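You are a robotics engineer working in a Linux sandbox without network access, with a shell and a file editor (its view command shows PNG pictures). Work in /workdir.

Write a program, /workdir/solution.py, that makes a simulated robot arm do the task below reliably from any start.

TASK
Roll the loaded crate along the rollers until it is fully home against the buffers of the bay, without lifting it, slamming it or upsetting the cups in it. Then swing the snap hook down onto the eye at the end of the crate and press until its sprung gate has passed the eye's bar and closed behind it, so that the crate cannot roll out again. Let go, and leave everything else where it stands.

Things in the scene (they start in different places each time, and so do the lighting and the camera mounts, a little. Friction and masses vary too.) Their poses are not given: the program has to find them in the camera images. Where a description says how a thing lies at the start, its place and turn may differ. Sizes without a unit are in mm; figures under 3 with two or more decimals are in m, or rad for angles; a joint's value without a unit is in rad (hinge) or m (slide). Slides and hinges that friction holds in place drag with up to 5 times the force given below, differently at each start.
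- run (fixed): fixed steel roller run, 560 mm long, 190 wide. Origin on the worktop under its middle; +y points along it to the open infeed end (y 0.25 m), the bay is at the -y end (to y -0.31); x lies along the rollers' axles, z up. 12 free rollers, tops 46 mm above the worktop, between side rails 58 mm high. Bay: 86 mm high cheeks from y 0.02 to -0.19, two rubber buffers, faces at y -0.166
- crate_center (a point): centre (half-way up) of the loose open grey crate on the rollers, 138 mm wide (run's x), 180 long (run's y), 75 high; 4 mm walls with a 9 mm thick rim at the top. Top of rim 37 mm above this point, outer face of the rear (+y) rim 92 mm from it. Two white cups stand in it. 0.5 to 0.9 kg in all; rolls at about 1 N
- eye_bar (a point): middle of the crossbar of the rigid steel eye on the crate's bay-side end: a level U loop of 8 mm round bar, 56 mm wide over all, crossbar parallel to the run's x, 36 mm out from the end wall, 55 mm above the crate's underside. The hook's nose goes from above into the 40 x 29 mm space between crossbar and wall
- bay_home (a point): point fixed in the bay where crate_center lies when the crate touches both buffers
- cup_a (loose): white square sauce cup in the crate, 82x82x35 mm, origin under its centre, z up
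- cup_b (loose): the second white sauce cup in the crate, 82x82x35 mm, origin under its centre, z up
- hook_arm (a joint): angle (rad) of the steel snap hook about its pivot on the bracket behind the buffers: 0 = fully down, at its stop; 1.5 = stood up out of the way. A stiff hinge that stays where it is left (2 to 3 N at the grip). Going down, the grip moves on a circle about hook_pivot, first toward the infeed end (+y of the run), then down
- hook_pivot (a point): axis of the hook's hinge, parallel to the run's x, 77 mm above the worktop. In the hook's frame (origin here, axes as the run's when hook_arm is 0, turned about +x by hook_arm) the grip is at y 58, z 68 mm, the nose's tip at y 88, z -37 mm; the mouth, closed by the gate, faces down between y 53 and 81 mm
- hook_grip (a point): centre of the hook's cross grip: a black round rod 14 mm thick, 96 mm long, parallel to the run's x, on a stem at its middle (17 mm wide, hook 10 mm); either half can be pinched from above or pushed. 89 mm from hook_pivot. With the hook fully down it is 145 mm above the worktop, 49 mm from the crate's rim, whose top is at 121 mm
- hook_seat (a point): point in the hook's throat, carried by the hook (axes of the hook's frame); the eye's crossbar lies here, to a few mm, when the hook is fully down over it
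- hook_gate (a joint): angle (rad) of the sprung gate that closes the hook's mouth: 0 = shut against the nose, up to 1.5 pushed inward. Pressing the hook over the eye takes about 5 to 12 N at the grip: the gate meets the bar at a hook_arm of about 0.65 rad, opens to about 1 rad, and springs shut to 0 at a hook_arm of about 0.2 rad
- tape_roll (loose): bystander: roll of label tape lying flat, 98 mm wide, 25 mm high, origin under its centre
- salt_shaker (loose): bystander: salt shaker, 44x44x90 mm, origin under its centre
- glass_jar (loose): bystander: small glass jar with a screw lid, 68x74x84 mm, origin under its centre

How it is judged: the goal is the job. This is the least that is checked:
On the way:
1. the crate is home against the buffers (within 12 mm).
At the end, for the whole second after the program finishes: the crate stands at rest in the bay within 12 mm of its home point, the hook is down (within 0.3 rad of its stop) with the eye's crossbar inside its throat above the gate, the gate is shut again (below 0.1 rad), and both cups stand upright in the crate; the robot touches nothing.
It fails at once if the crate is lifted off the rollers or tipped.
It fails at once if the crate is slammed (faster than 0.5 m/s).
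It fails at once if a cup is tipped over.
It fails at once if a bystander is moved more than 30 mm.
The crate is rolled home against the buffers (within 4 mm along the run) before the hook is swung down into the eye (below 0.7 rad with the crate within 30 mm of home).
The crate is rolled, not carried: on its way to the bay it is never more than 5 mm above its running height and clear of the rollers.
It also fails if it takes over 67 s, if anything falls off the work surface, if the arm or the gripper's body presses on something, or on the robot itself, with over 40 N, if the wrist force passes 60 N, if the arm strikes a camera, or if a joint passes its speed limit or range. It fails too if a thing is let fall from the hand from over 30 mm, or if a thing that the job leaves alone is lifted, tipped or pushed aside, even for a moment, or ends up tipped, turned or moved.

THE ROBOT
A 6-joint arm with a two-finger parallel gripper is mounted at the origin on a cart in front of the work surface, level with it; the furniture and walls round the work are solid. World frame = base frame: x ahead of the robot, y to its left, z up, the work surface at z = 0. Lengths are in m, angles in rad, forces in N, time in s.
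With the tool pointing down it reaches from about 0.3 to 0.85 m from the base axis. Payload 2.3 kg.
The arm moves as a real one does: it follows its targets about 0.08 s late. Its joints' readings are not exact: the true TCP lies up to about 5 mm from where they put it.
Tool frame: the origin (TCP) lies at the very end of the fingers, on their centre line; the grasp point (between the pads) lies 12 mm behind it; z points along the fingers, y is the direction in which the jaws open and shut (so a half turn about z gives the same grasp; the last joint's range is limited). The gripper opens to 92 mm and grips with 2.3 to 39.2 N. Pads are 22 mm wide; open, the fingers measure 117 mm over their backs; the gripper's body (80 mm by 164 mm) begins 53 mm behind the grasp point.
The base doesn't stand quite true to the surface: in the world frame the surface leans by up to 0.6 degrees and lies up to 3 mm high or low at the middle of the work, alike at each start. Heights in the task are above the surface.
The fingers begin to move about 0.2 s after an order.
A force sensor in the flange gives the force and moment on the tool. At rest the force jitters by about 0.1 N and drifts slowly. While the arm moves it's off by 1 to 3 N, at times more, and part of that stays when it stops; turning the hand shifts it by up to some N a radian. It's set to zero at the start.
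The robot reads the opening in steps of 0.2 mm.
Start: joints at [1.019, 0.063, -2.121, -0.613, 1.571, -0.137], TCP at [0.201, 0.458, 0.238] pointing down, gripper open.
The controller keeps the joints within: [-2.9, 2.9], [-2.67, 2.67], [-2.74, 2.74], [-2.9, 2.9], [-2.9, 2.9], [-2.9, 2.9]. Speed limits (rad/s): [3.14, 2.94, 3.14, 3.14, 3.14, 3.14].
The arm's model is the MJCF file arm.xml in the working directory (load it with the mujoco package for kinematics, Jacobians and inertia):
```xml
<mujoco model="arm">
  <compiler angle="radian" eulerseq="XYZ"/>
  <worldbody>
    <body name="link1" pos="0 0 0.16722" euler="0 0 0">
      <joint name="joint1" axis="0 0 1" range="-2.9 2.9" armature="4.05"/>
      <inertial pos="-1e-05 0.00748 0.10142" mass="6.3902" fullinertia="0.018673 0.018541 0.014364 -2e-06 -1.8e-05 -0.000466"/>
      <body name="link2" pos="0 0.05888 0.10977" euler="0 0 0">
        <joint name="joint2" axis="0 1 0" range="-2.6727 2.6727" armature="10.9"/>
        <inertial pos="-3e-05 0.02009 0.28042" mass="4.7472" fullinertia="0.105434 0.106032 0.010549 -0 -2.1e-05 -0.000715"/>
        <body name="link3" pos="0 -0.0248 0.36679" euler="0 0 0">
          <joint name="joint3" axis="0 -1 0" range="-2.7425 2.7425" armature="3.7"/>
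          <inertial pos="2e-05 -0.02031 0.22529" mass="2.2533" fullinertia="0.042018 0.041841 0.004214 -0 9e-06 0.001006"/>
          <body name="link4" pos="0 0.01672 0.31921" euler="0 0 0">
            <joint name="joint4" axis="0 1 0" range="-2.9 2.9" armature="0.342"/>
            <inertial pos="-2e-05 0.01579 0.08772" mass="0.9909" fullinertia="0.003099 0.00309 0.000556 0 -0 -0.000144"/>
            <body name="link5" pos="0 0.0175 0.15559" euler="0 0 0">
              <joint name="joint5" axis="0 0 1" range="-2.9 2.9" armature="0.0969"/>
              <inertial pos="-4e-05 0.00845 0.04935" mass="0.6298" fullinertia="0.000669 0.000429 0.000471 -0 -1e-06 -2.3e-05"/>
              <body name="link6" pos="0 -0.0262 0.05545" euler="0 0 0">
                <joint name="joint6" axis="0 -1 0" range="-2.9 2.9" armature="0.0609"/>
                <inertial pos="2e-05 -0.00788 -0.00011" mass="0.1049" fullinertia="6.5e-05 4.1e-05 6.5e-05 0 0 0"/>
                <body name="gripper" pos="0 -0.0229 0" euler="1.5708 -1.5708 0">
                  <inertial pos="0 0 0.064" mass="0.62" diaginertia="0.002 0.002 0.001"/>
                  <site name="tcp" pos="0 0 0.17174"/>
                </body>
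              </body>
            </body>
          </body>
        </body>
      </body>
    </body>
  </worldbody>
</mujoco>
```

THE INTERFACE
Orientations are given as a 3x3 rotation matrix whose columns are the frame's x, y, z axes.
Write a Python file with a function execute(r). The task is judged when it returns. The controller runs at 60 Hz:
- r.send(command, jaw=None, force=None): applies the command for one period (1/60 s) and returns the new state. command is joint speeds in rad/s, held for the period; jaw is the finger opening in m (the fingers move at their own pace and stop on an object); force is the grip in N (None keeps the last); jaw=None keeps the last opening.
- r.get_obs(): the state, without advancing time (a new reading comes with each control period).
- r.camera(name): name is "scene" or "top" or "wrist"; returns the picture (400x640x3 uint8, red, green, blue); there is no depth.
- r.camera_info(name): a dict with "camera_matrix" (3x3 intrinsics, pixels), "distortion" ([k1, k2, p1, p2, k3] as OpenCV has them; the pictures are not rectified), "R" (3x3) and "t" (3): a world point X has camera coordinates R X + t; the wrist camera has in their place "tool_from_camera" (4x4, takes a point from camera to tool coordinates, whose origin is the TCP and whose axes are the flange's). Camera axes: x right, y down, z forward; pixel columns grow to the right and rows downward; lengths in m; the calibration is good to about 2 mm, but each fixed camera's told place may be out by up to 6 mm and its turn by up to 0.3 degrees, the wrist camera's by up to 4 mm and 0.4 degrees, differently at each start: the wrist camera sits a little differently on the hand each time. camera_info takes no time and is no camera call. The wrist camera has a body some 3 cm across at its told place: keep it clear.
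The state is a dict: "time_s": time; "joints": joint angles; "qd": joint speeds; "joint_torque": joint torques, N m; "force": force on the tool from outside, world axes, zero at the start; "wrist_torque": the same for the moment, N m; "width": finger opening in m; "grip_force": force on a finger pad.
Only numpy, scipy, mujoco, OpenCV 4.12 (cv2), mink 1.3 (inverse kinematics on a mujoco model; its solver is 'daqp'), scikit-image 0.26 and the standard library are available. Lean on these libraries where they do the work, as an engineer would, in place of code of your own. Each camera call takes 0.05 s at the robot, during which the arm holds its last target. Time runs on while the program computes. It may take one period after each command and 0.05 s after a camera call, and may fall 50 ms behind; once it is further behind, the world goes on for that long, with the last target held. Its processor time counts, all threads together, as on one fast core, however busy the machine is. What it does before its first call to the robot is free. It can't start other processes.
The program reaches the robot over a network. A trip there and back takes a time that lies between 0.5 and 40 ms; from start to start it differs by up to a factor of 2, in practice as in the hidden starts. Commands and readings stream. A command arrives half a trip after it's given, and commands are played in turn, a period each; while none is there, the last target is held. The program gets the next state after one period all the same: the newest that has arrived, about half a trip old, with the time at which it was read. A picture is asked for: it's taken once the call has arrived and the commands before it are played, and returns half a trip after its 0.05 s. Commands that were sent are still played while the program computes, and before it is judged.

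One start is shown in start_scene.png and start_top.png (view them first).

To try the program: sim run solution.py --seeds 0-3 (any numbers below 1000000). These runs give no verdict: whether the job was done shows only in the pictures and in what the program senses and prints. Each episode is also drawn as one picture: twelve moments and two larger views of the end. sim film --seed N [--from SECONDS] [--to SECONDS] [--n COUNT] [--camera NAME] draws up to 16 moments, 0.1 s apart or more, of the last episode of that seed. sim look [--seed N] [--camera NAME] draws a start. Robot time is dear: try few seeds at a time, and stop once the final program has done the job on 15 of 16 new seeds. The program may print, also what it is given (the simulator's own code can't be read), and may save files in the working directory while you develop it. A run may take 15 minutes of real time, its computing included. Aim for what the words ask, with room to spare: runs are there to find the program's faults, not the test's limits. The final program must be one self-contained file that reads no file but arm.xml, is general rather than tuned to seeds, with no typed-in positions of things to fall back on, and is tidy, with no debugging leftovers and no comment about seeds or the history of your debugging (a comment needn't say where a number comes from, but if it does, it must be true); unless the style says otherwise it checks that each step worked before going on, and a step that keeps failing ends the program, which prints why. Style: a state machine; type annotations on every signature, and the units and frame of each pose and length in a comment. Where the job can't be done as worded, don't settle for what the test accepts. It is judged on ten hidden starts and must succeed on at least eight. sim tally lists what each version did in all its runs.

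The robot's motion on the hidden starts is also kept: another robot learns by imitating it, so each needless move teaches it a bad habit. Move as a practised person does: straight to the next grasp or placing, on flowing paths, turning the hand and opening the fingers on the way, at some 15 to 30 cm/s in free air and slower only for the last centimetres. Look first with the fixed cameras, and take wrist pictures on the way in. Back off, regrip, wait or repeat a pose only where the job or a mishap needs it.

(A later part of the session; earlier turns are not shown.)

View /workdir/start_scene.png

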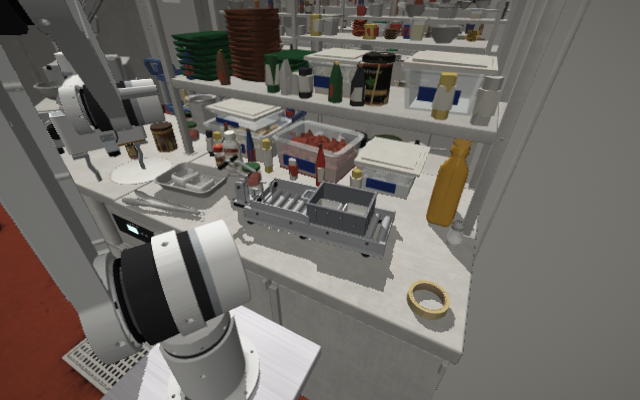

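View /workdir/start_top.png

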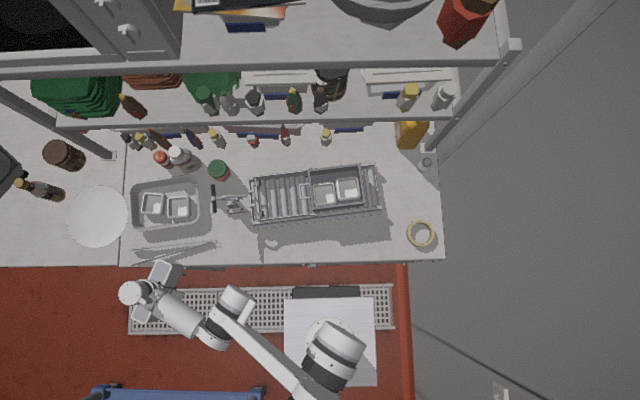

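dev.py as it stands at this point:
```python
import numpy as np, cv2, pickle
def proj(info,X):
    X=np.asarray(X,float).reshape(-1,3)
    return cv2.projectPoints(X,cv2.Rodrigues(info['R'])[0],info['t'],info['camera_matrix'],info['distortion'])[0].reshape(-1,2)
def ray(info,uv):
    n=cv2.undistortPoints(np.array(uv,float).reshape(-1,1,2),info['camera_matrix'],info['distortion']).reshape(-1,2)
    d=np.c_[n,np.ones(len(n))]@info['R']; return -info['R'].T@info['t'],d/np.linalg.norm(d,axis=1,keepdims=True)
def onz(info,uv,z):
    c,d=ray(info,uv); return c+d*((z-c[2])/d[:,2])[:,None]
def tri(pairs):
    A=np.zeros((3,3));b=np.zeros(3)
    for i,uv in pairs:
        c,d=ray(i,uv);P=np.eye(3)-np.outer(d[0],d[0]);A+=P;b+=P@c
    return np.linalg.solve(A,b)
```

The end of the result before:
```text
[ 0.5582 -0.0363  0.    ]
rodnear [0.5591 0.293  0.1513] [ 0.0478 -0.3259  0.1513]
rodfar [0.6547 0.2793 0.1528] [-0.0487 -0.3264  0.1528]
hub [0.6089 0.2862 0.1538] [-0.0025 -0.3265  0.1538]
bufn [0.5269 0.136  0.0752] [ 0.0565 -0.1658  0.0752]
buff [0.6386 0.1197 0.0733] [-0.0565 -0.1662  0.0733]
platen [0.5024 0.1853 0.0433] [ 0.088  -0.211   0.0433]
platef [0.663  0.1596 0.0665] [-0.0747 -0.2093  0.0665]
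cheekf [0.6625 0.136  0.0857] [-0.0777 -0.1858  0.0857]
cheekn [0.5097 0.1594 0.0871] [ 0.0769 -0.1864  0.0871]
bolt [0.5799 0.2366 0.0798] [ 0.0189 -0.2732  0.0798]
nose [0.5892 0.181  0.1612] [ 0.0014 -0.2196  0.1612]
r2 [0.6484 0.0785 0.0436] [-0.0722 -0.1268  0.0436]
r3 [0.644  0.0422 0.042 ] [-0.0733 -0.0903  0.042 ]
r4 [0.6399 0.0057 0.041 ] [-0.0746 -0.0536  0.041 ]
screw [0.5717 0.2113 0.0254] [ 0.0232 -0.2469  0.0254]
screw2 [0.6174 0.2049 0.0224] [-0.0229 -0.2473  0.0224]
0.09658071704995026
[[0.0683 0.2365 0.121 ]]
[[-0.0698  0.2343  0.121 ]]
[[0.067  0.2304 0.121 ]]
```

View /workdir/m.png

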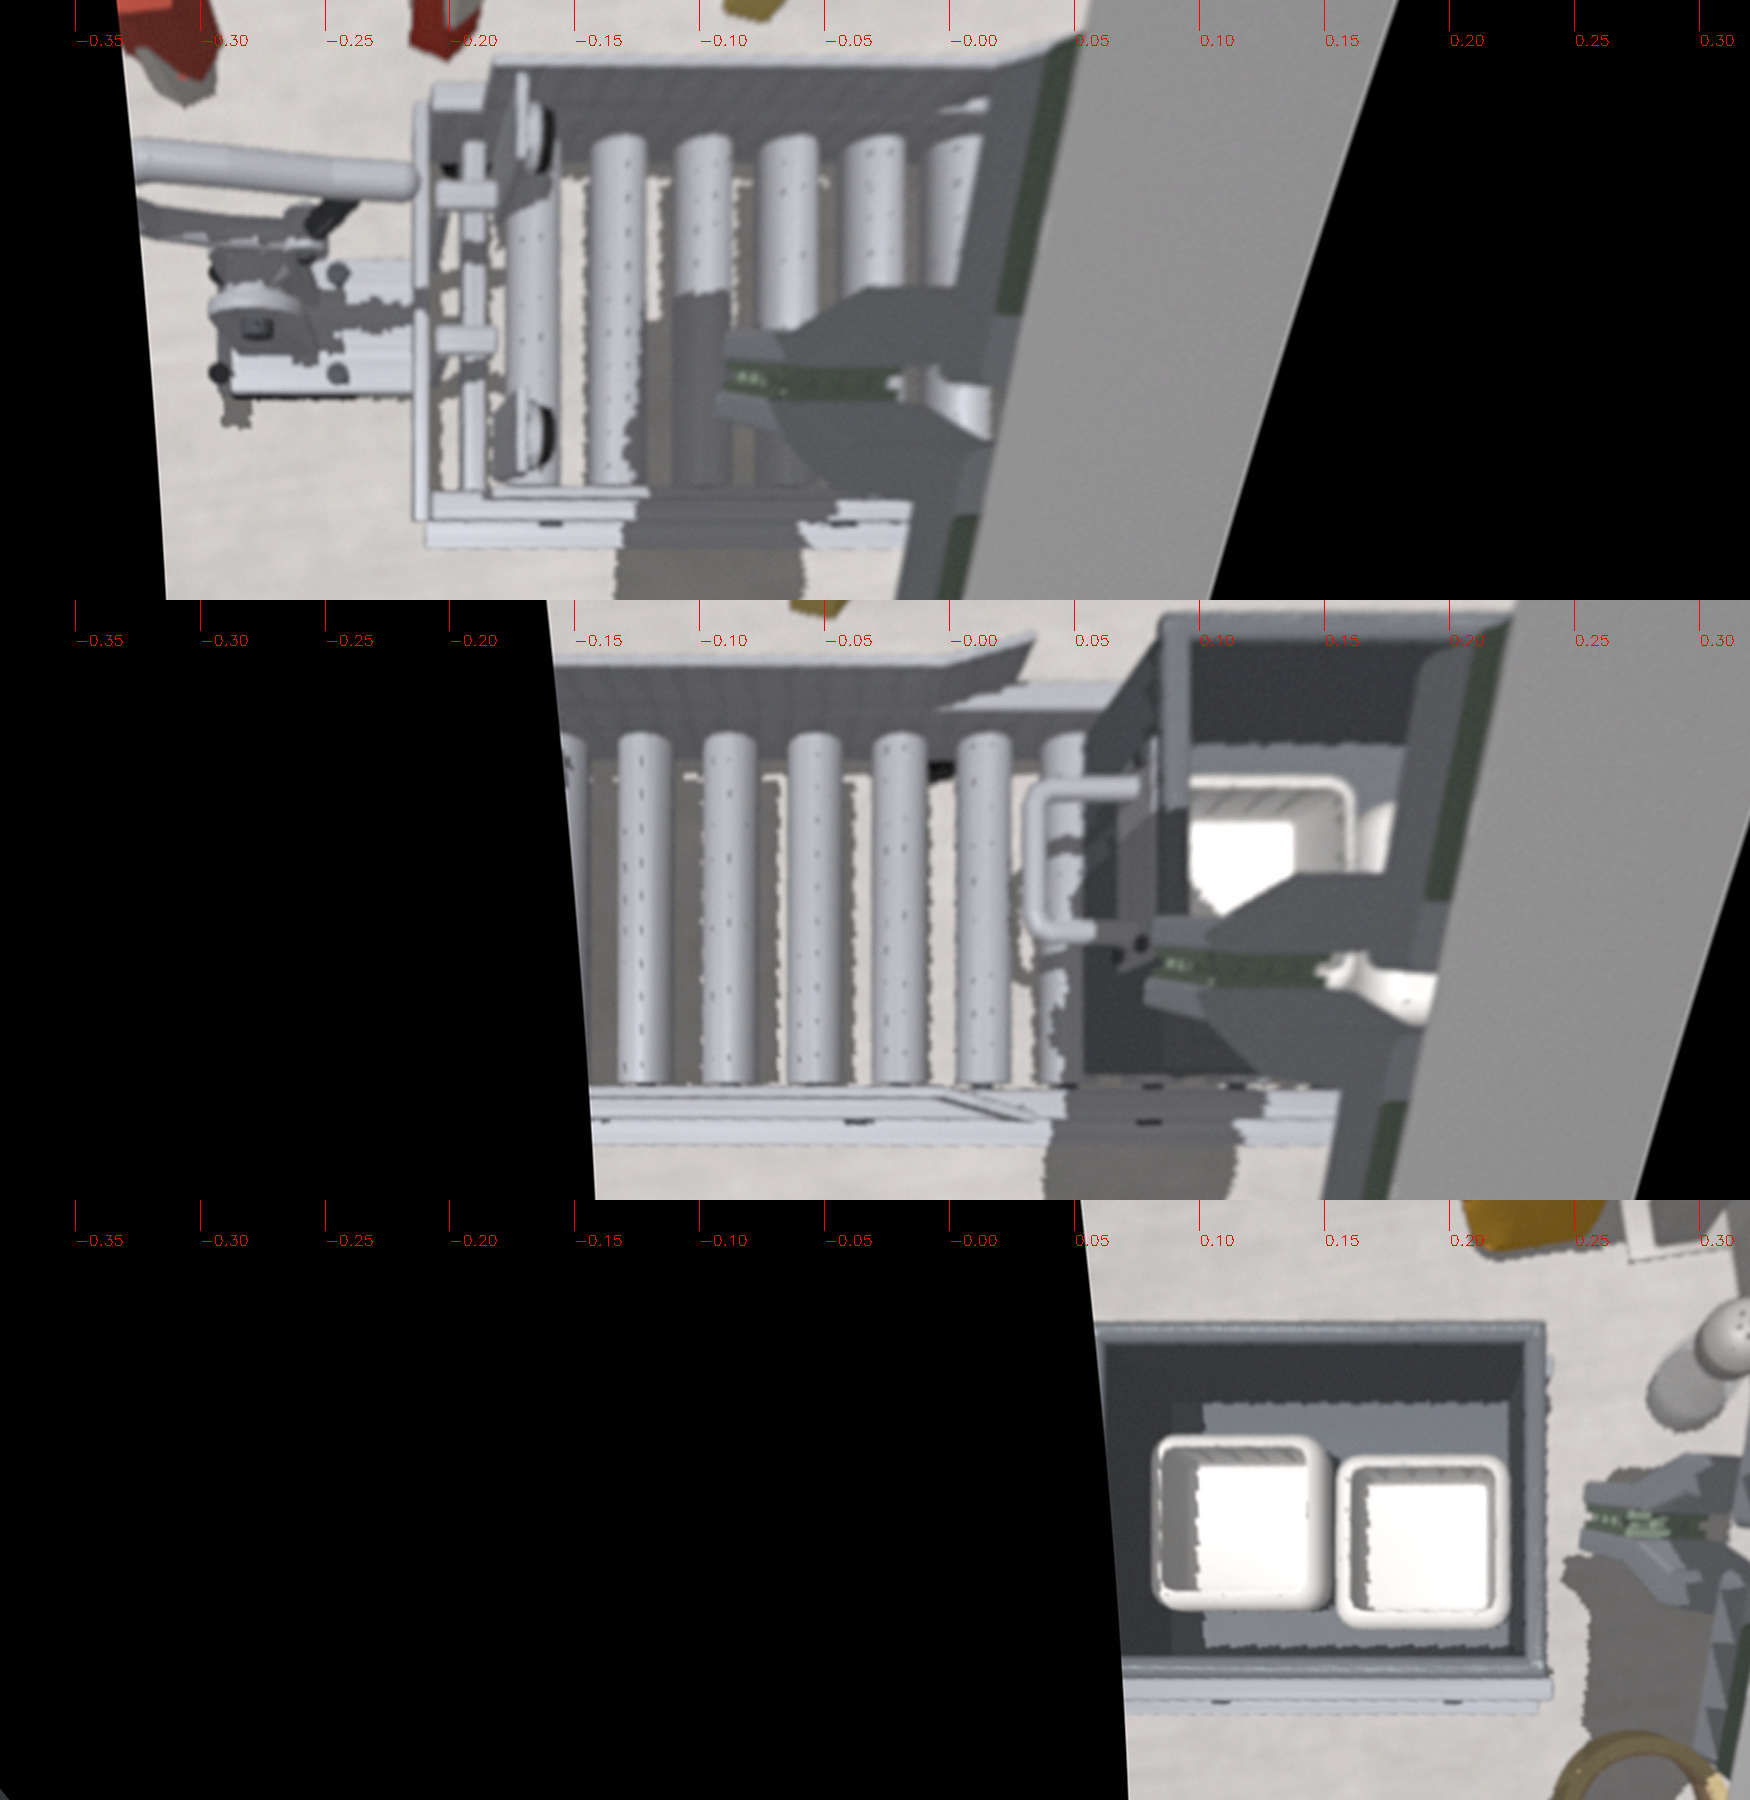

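```bash
cd /workdir; cat > exp.py <<'E'
exec(open('rig.py').read())
def execute(r):
    a=Arm(r); a.jaw=0.0
    Rr=Rot.from_euler('z',180-8.5,degrees=True).as_matrix(); o=np.array([.5582,-.0363,0]); W=lambda *p:o+Rr@np.array(p)
    F=lambda:a.o['force']@Rr
    H=hand(Rr,10,12)
    a.move(W(.06,-.1,.23),H,1.8); a.pic('wrist'); a.move(W(0,.27,.18),H,1.8); a.pic('wrist'); a.move(W(0,.265,.082),H,.8)
    a.move(W(0,.045,.082),H,2.2); a.wait(.1)
    y=.045; f=[]
    while y>.01:
        y-=.012/60; a.step(W(0,y,.082),H); f.append(F()[1])
        if len(f)>20 and f[-1]-np.median(f)>4: break
    print('stop',y,(a.log[-1]['tcp']-o)@Rr); a.wait(.3); a.pic('wrist')
    a.move(W(0,y+.012,.082),H,.5); a.move(W(0,y+.015,.2),H,.7); a.pic('wrist')
    a.move(W(.027,-.27,.22),hand(Rr,0,12),1.4); a.pic('wrist')
    a.move(W(.027,-.37,.2),hand(Rr,-10,12),.8); a.pic('wrist')
    def arc(th):
        g=np.array([-.272+.0894*np.cos(th+.865),.078+.0894*np.sin(th+.865)]); p=np.interp(th,[0,1.4],[15,-10]); pr=np.radians(p)
        dep=np.interp(th,[0,.7,1.4],[.022,.018,.028])
        t=g-.018*np.array([np.cos(pr),-np.sin(pr)])-dep*np.array([np.sin(pr),np.cos(pr)])
        return W(.025,*t),hand(Rr,p,12)
    p,R=arc(1.4); a.move(p-Rr[:,1]*.015,R,.7); a.move(p,R,.4)
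    th=1.4; f0=F(); 
    while th>-.15:
        th-=(.5 if th>.25 else .15)/60; a.step(*arc(th)); a.log[-1]['th']=th
        if np.linalg.norm(F()-f0)>30: break
    print(th); a.wait(.2); a.pic('wrist')
    a.move(a.p-Rr[:,1]*.02,a.R,.5); a.pic('wrist'); a.move(a.p+[0,0,.07],a.R,.6); a.pic('wrist','top','scene')
    a.save('data/exp.pkl')
E
sim run exp.py --seeds 0; cat > plot.py <<'E'
import numpy as np,cv2
def plot(panels,f='p.png',W=1600,H=260):
    out=[]
    for title,x,ys in panels:
        im=np.full((H,W,3),255,np.uint8); x=np.array(x); ys=np.array(ys).reshape(len(x),-1); lo,hi=np.nanmin(ys),np.nanmax(ys)+1e-9
        X=lambda v:60+(v-x.min())/(np.ptp(x))*(W-70); Y=lambda v:H-20-(v-lo)/(hi-lo)*(H-40)
        for v in np.linspace(lo,hi,6): cv2.line(im,(60,int(Y(v))),(W,int(Y(v))),(225,)*3); cv2.putText(im,f'{v:.3g}',(0,int(Y(v))),0,.4,(0,0,0))
        for v in np.linspace(x.min(),x.max(),16): cv2.line(im,(int(X(v)),0),(int(X(v)),H-20),(225,)*3); cv2.putText(im,f'{v:.3f}',(int(X(v))-15,H-5),0,.4,(0,0,0))
        for k in range(ys.shape[1]): cv2.polylines(im,[np.c_[X(x),Y(ys[:,k])].astype(np.int32)],False,[(0,0,220),(0,150,0),(220,0,0),(0,0,0),(200,0,200),(0,170,200)][k%6],1,cv2.LINE_AA)
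        cv2.putText(im,title,(70,15),0,.5,(0,0,0)); out.append(im)
    cv2.imwrite(f,np.vstack(out))
E
cat > t2.py <<'E'
from dev import *; from plot import plot
from scipy.spatial.transform import Rotation as Rot
d=pickle.load(open('data/exp.pkl','rb'));L=d['log']
Rr=Rot.from_euler('z',180-8.5,degrees=True).as_matrix(); o=np.array([.5582,-.0363,0])
g=lambda k:np.array([l[k] for l in L]); t=g('time_s'); F=g('force')@Rr; c=(g('cmd')-o)@Rr; p=(g('tcp')-o)@Rr
h=np.array(['th' in l for l in L]); th=np.array([l['th'] for l in L if 'th' in l])
k=d['pics'][2]['k']; s=slice(k-150,k+30); s2=slice(d['pics'][0]['k']-40,d['pics'][0]['k']+60)
plot([('F',t,F),('pos',t,p),('F home',t[s],F[s]),('y home',t[s],np.c_[c[s,1],p[s,1]]),('F hook vs -th',-th,F[h]),('err hook',-th,(c-p)[h])])
w=[p['im'][...,::-1] for p in d['pics'] if p['cam']=='wrist']
cv2.imwrite('m.png',np.vstack([np.hstack(w[i:i+3]) for i in (0,3,6)]))
E
python t2.py
```

View /workdir/p.png

View /workdir/m.png

```text
seed 0: ran (20.91 s, 0.05 s of it while the program computed)
  peaks (forces smoothed over 0.04 s; joint_speed as a share of its limit): {'wrist_N': 30.4, 'joint_speed': 0.47}
  printed:
    stop 0.024200000000000124 [-0.00026925  0.02580115  0.0824792 ]
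    -0.08083333333333122
seed 0 drawn, picture: /workdir/pics/film_3_0.png
1 run
```

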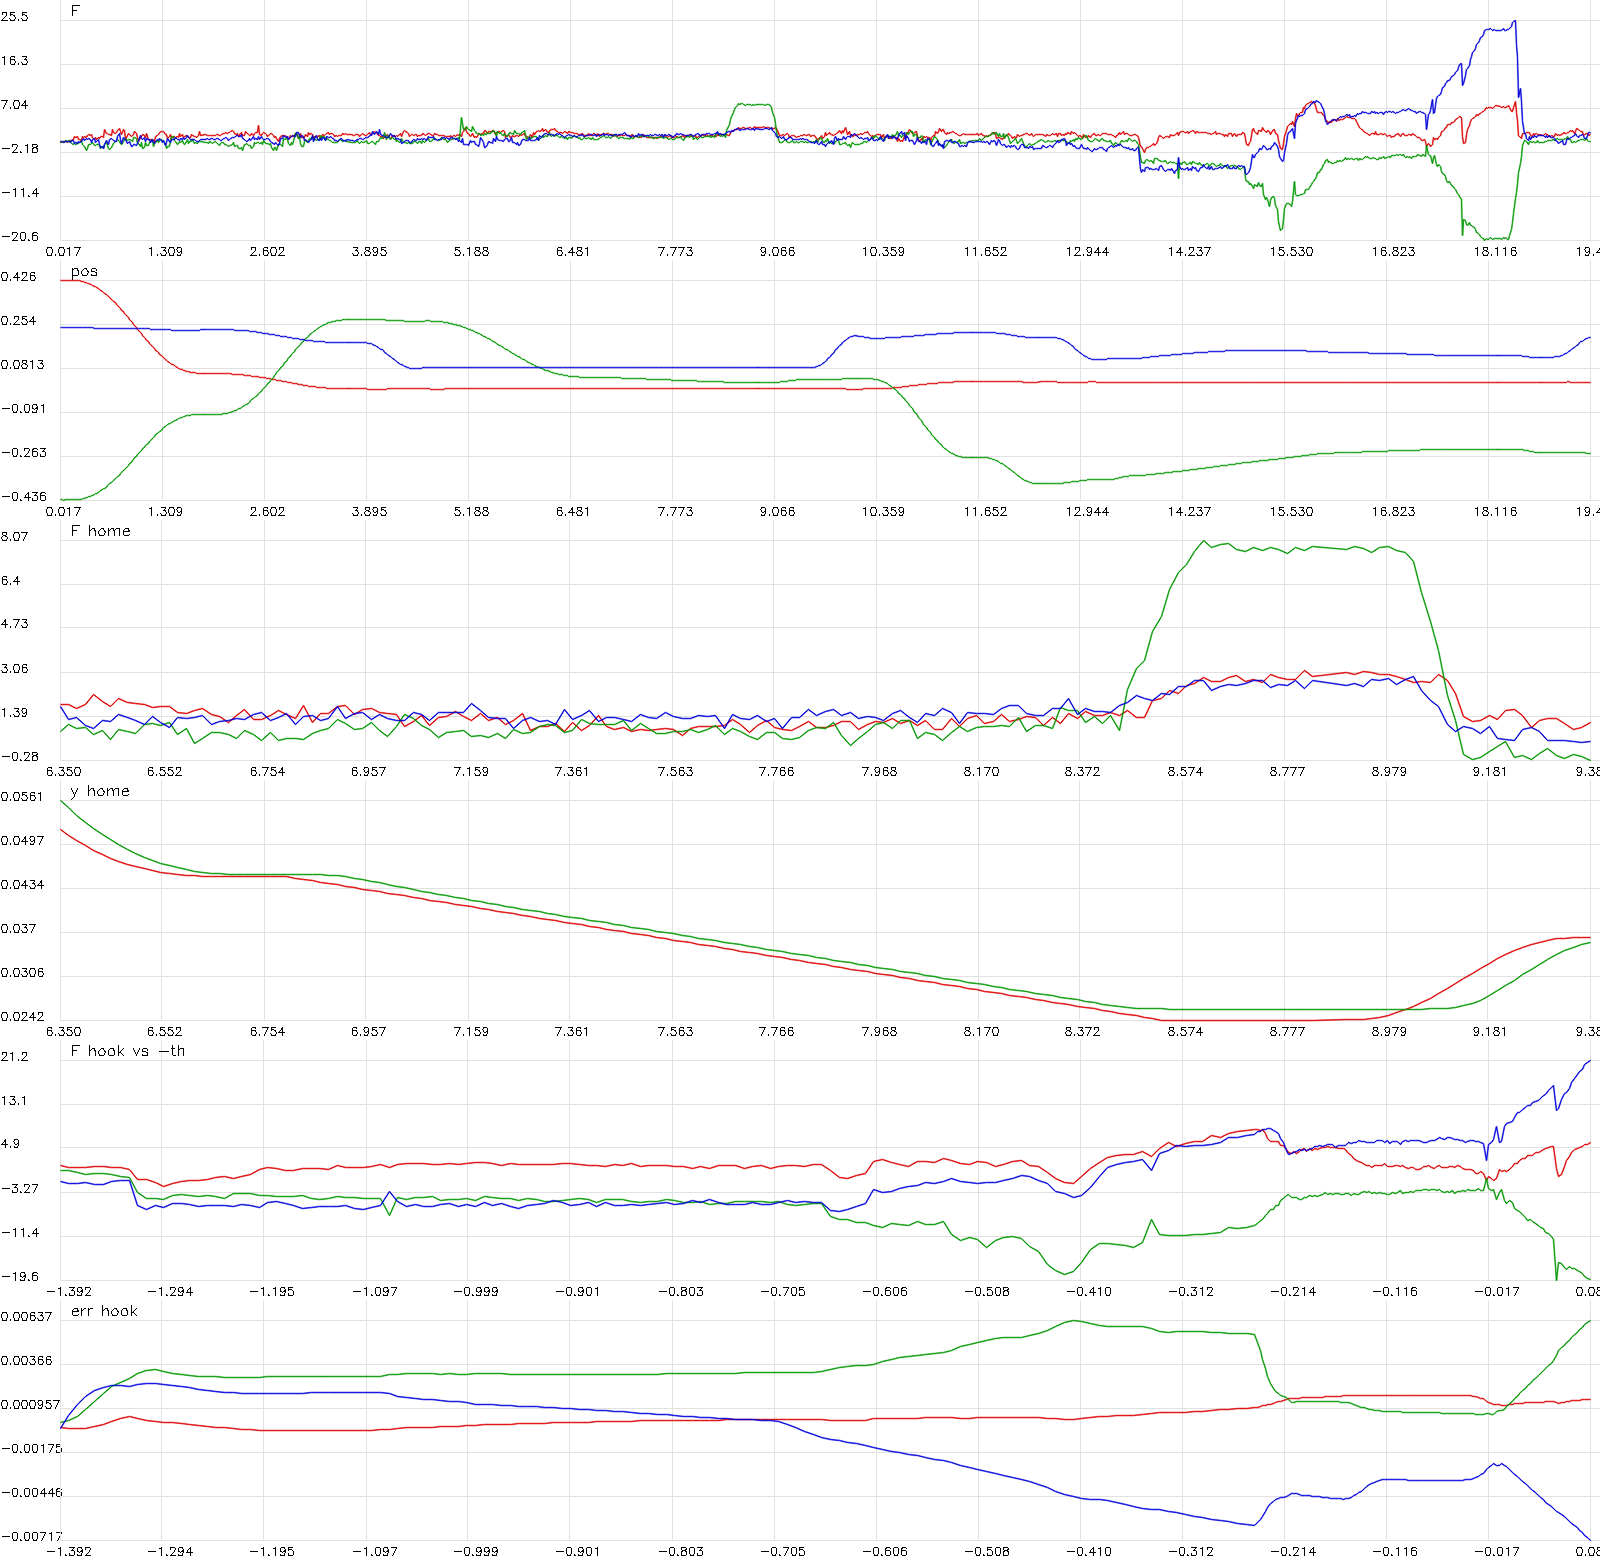

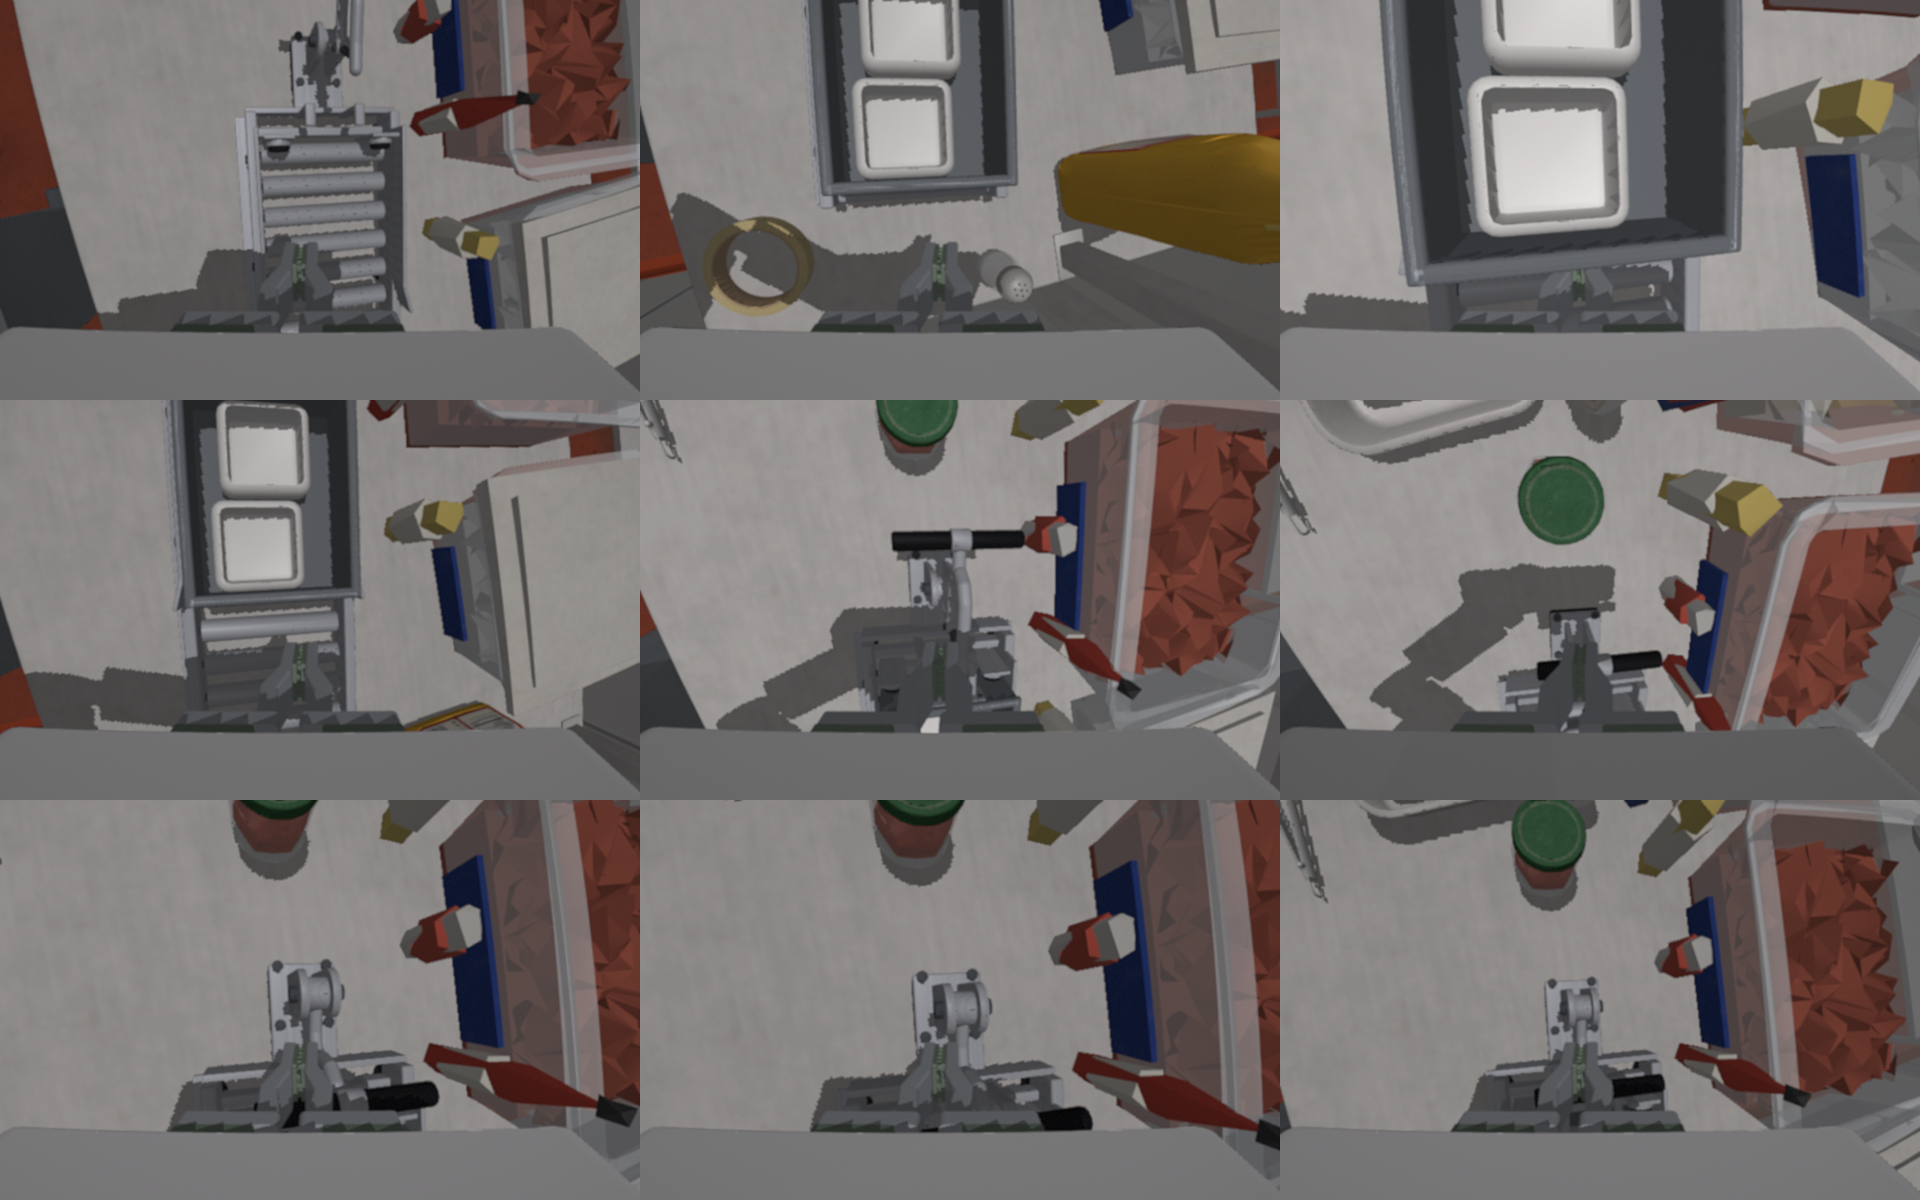

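View /workdir/pics/film_3_0.png

```bash
cd /workdir; cat > t3.py <<'E'
from dev import *; from plot import plot
d=pickle.load(open('data/exp.pkl','rb'));L=d['log']
g=lambda k:np.array([l[k] for l in L]); t=g('time_s')
s=slice(0,110); q=g('joints'); qc=g('qc')
for lag in np.arange(.03,.12,.008): print(round(lag,3),np.std(np.interp(t[s]-lag,t[s],qc[s,0])-q[s,0]))
print((q-qc)[[5,108,300,500,700]].round(4)); print(t[:5], np.diff(t)[105:112])
T=d['pics'][0]['info']; Tc=T['tool_from_camera']; i=dict(T); X=np.linalg.inv(Tc); i['R']=X[:3,:3]; i['t']=X[:3,3]
print(onz(i,[(288,242),(317,242),(300,242)],0))
P=d['pics']
cv2.imwrite('m.png',np.hstack([cv2.resize(P[-2]['im'][110:260,200:450,::-1],None,fx=4,fy=4,interpolation=cv2.INTER_CUBIC),cv2.resize(P[-1]['im'][110:260,200:400,::-1],None,fx=4,fy=4,interpolation=cv2.INTER_CUBIC)]))
E
python t3.py
```

View /workdir/m.png

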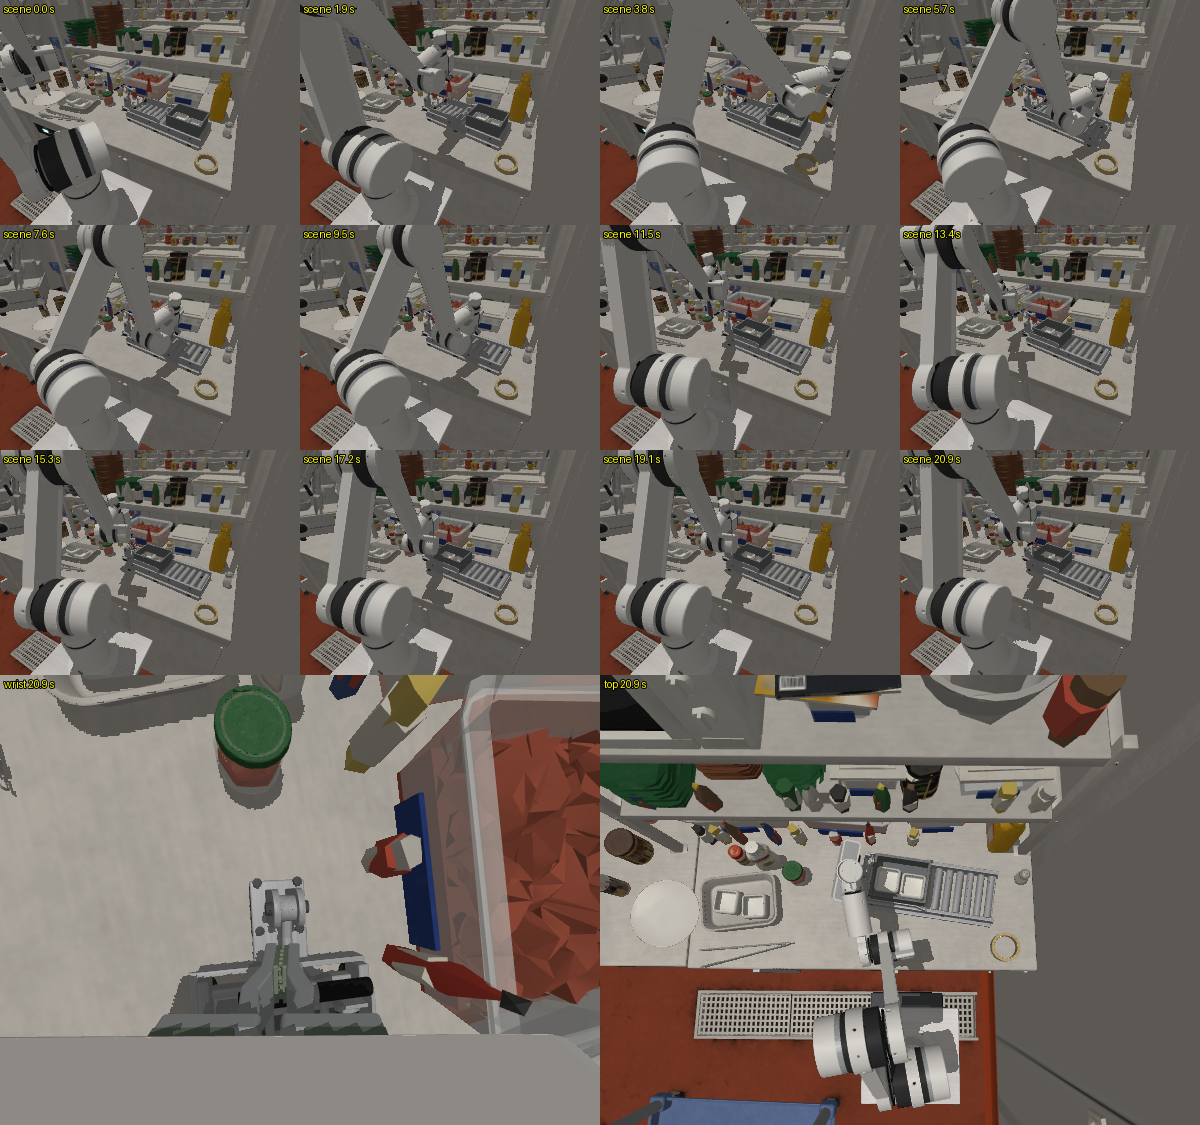

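```text
0.03 0.019299758566367054
0.038 0.015822406681056365
0.046 0.012345267771818514
0.054 0.008877594110961068
0.062 0.005438236999106597
0.07 0.002178685758010337
0.078 0.002099582367214941
0.086 0.005335712069333822
0.094 0.008780229190437255
0.102 0.012250547658449164
0.11 0.0157349688807191
0.118 0.019220439355980404
[[ 0.0014  0.001   0.0014  0.0008  0.0002  0.0018]
 [-0.0001 -0.0018 -0.0014 -0.0005 -0.0004  0.0003]
 [-0.0126  0.0018  0.0112  0.0111 -0.0004 -0.0123]
 [-0.0017 -0.0007  0.0001 -0.      0.0003 -0.0016]
 [-0.0333 -0.0296 -0.045  -0.034   0.0261 -0.0252]]
[0.0167 0.0333 0.05   0.0667 0.0833] [0.0166 0.0167 0.0667 0.0166 0.0167 0.0167 0.0166]
[[ 0.00847497 -0.00539801  0.        ]
 [ 0.00847688  0.0102598   0.        ]
 [ 0.0084786   0.00108407  0.        ]]
```

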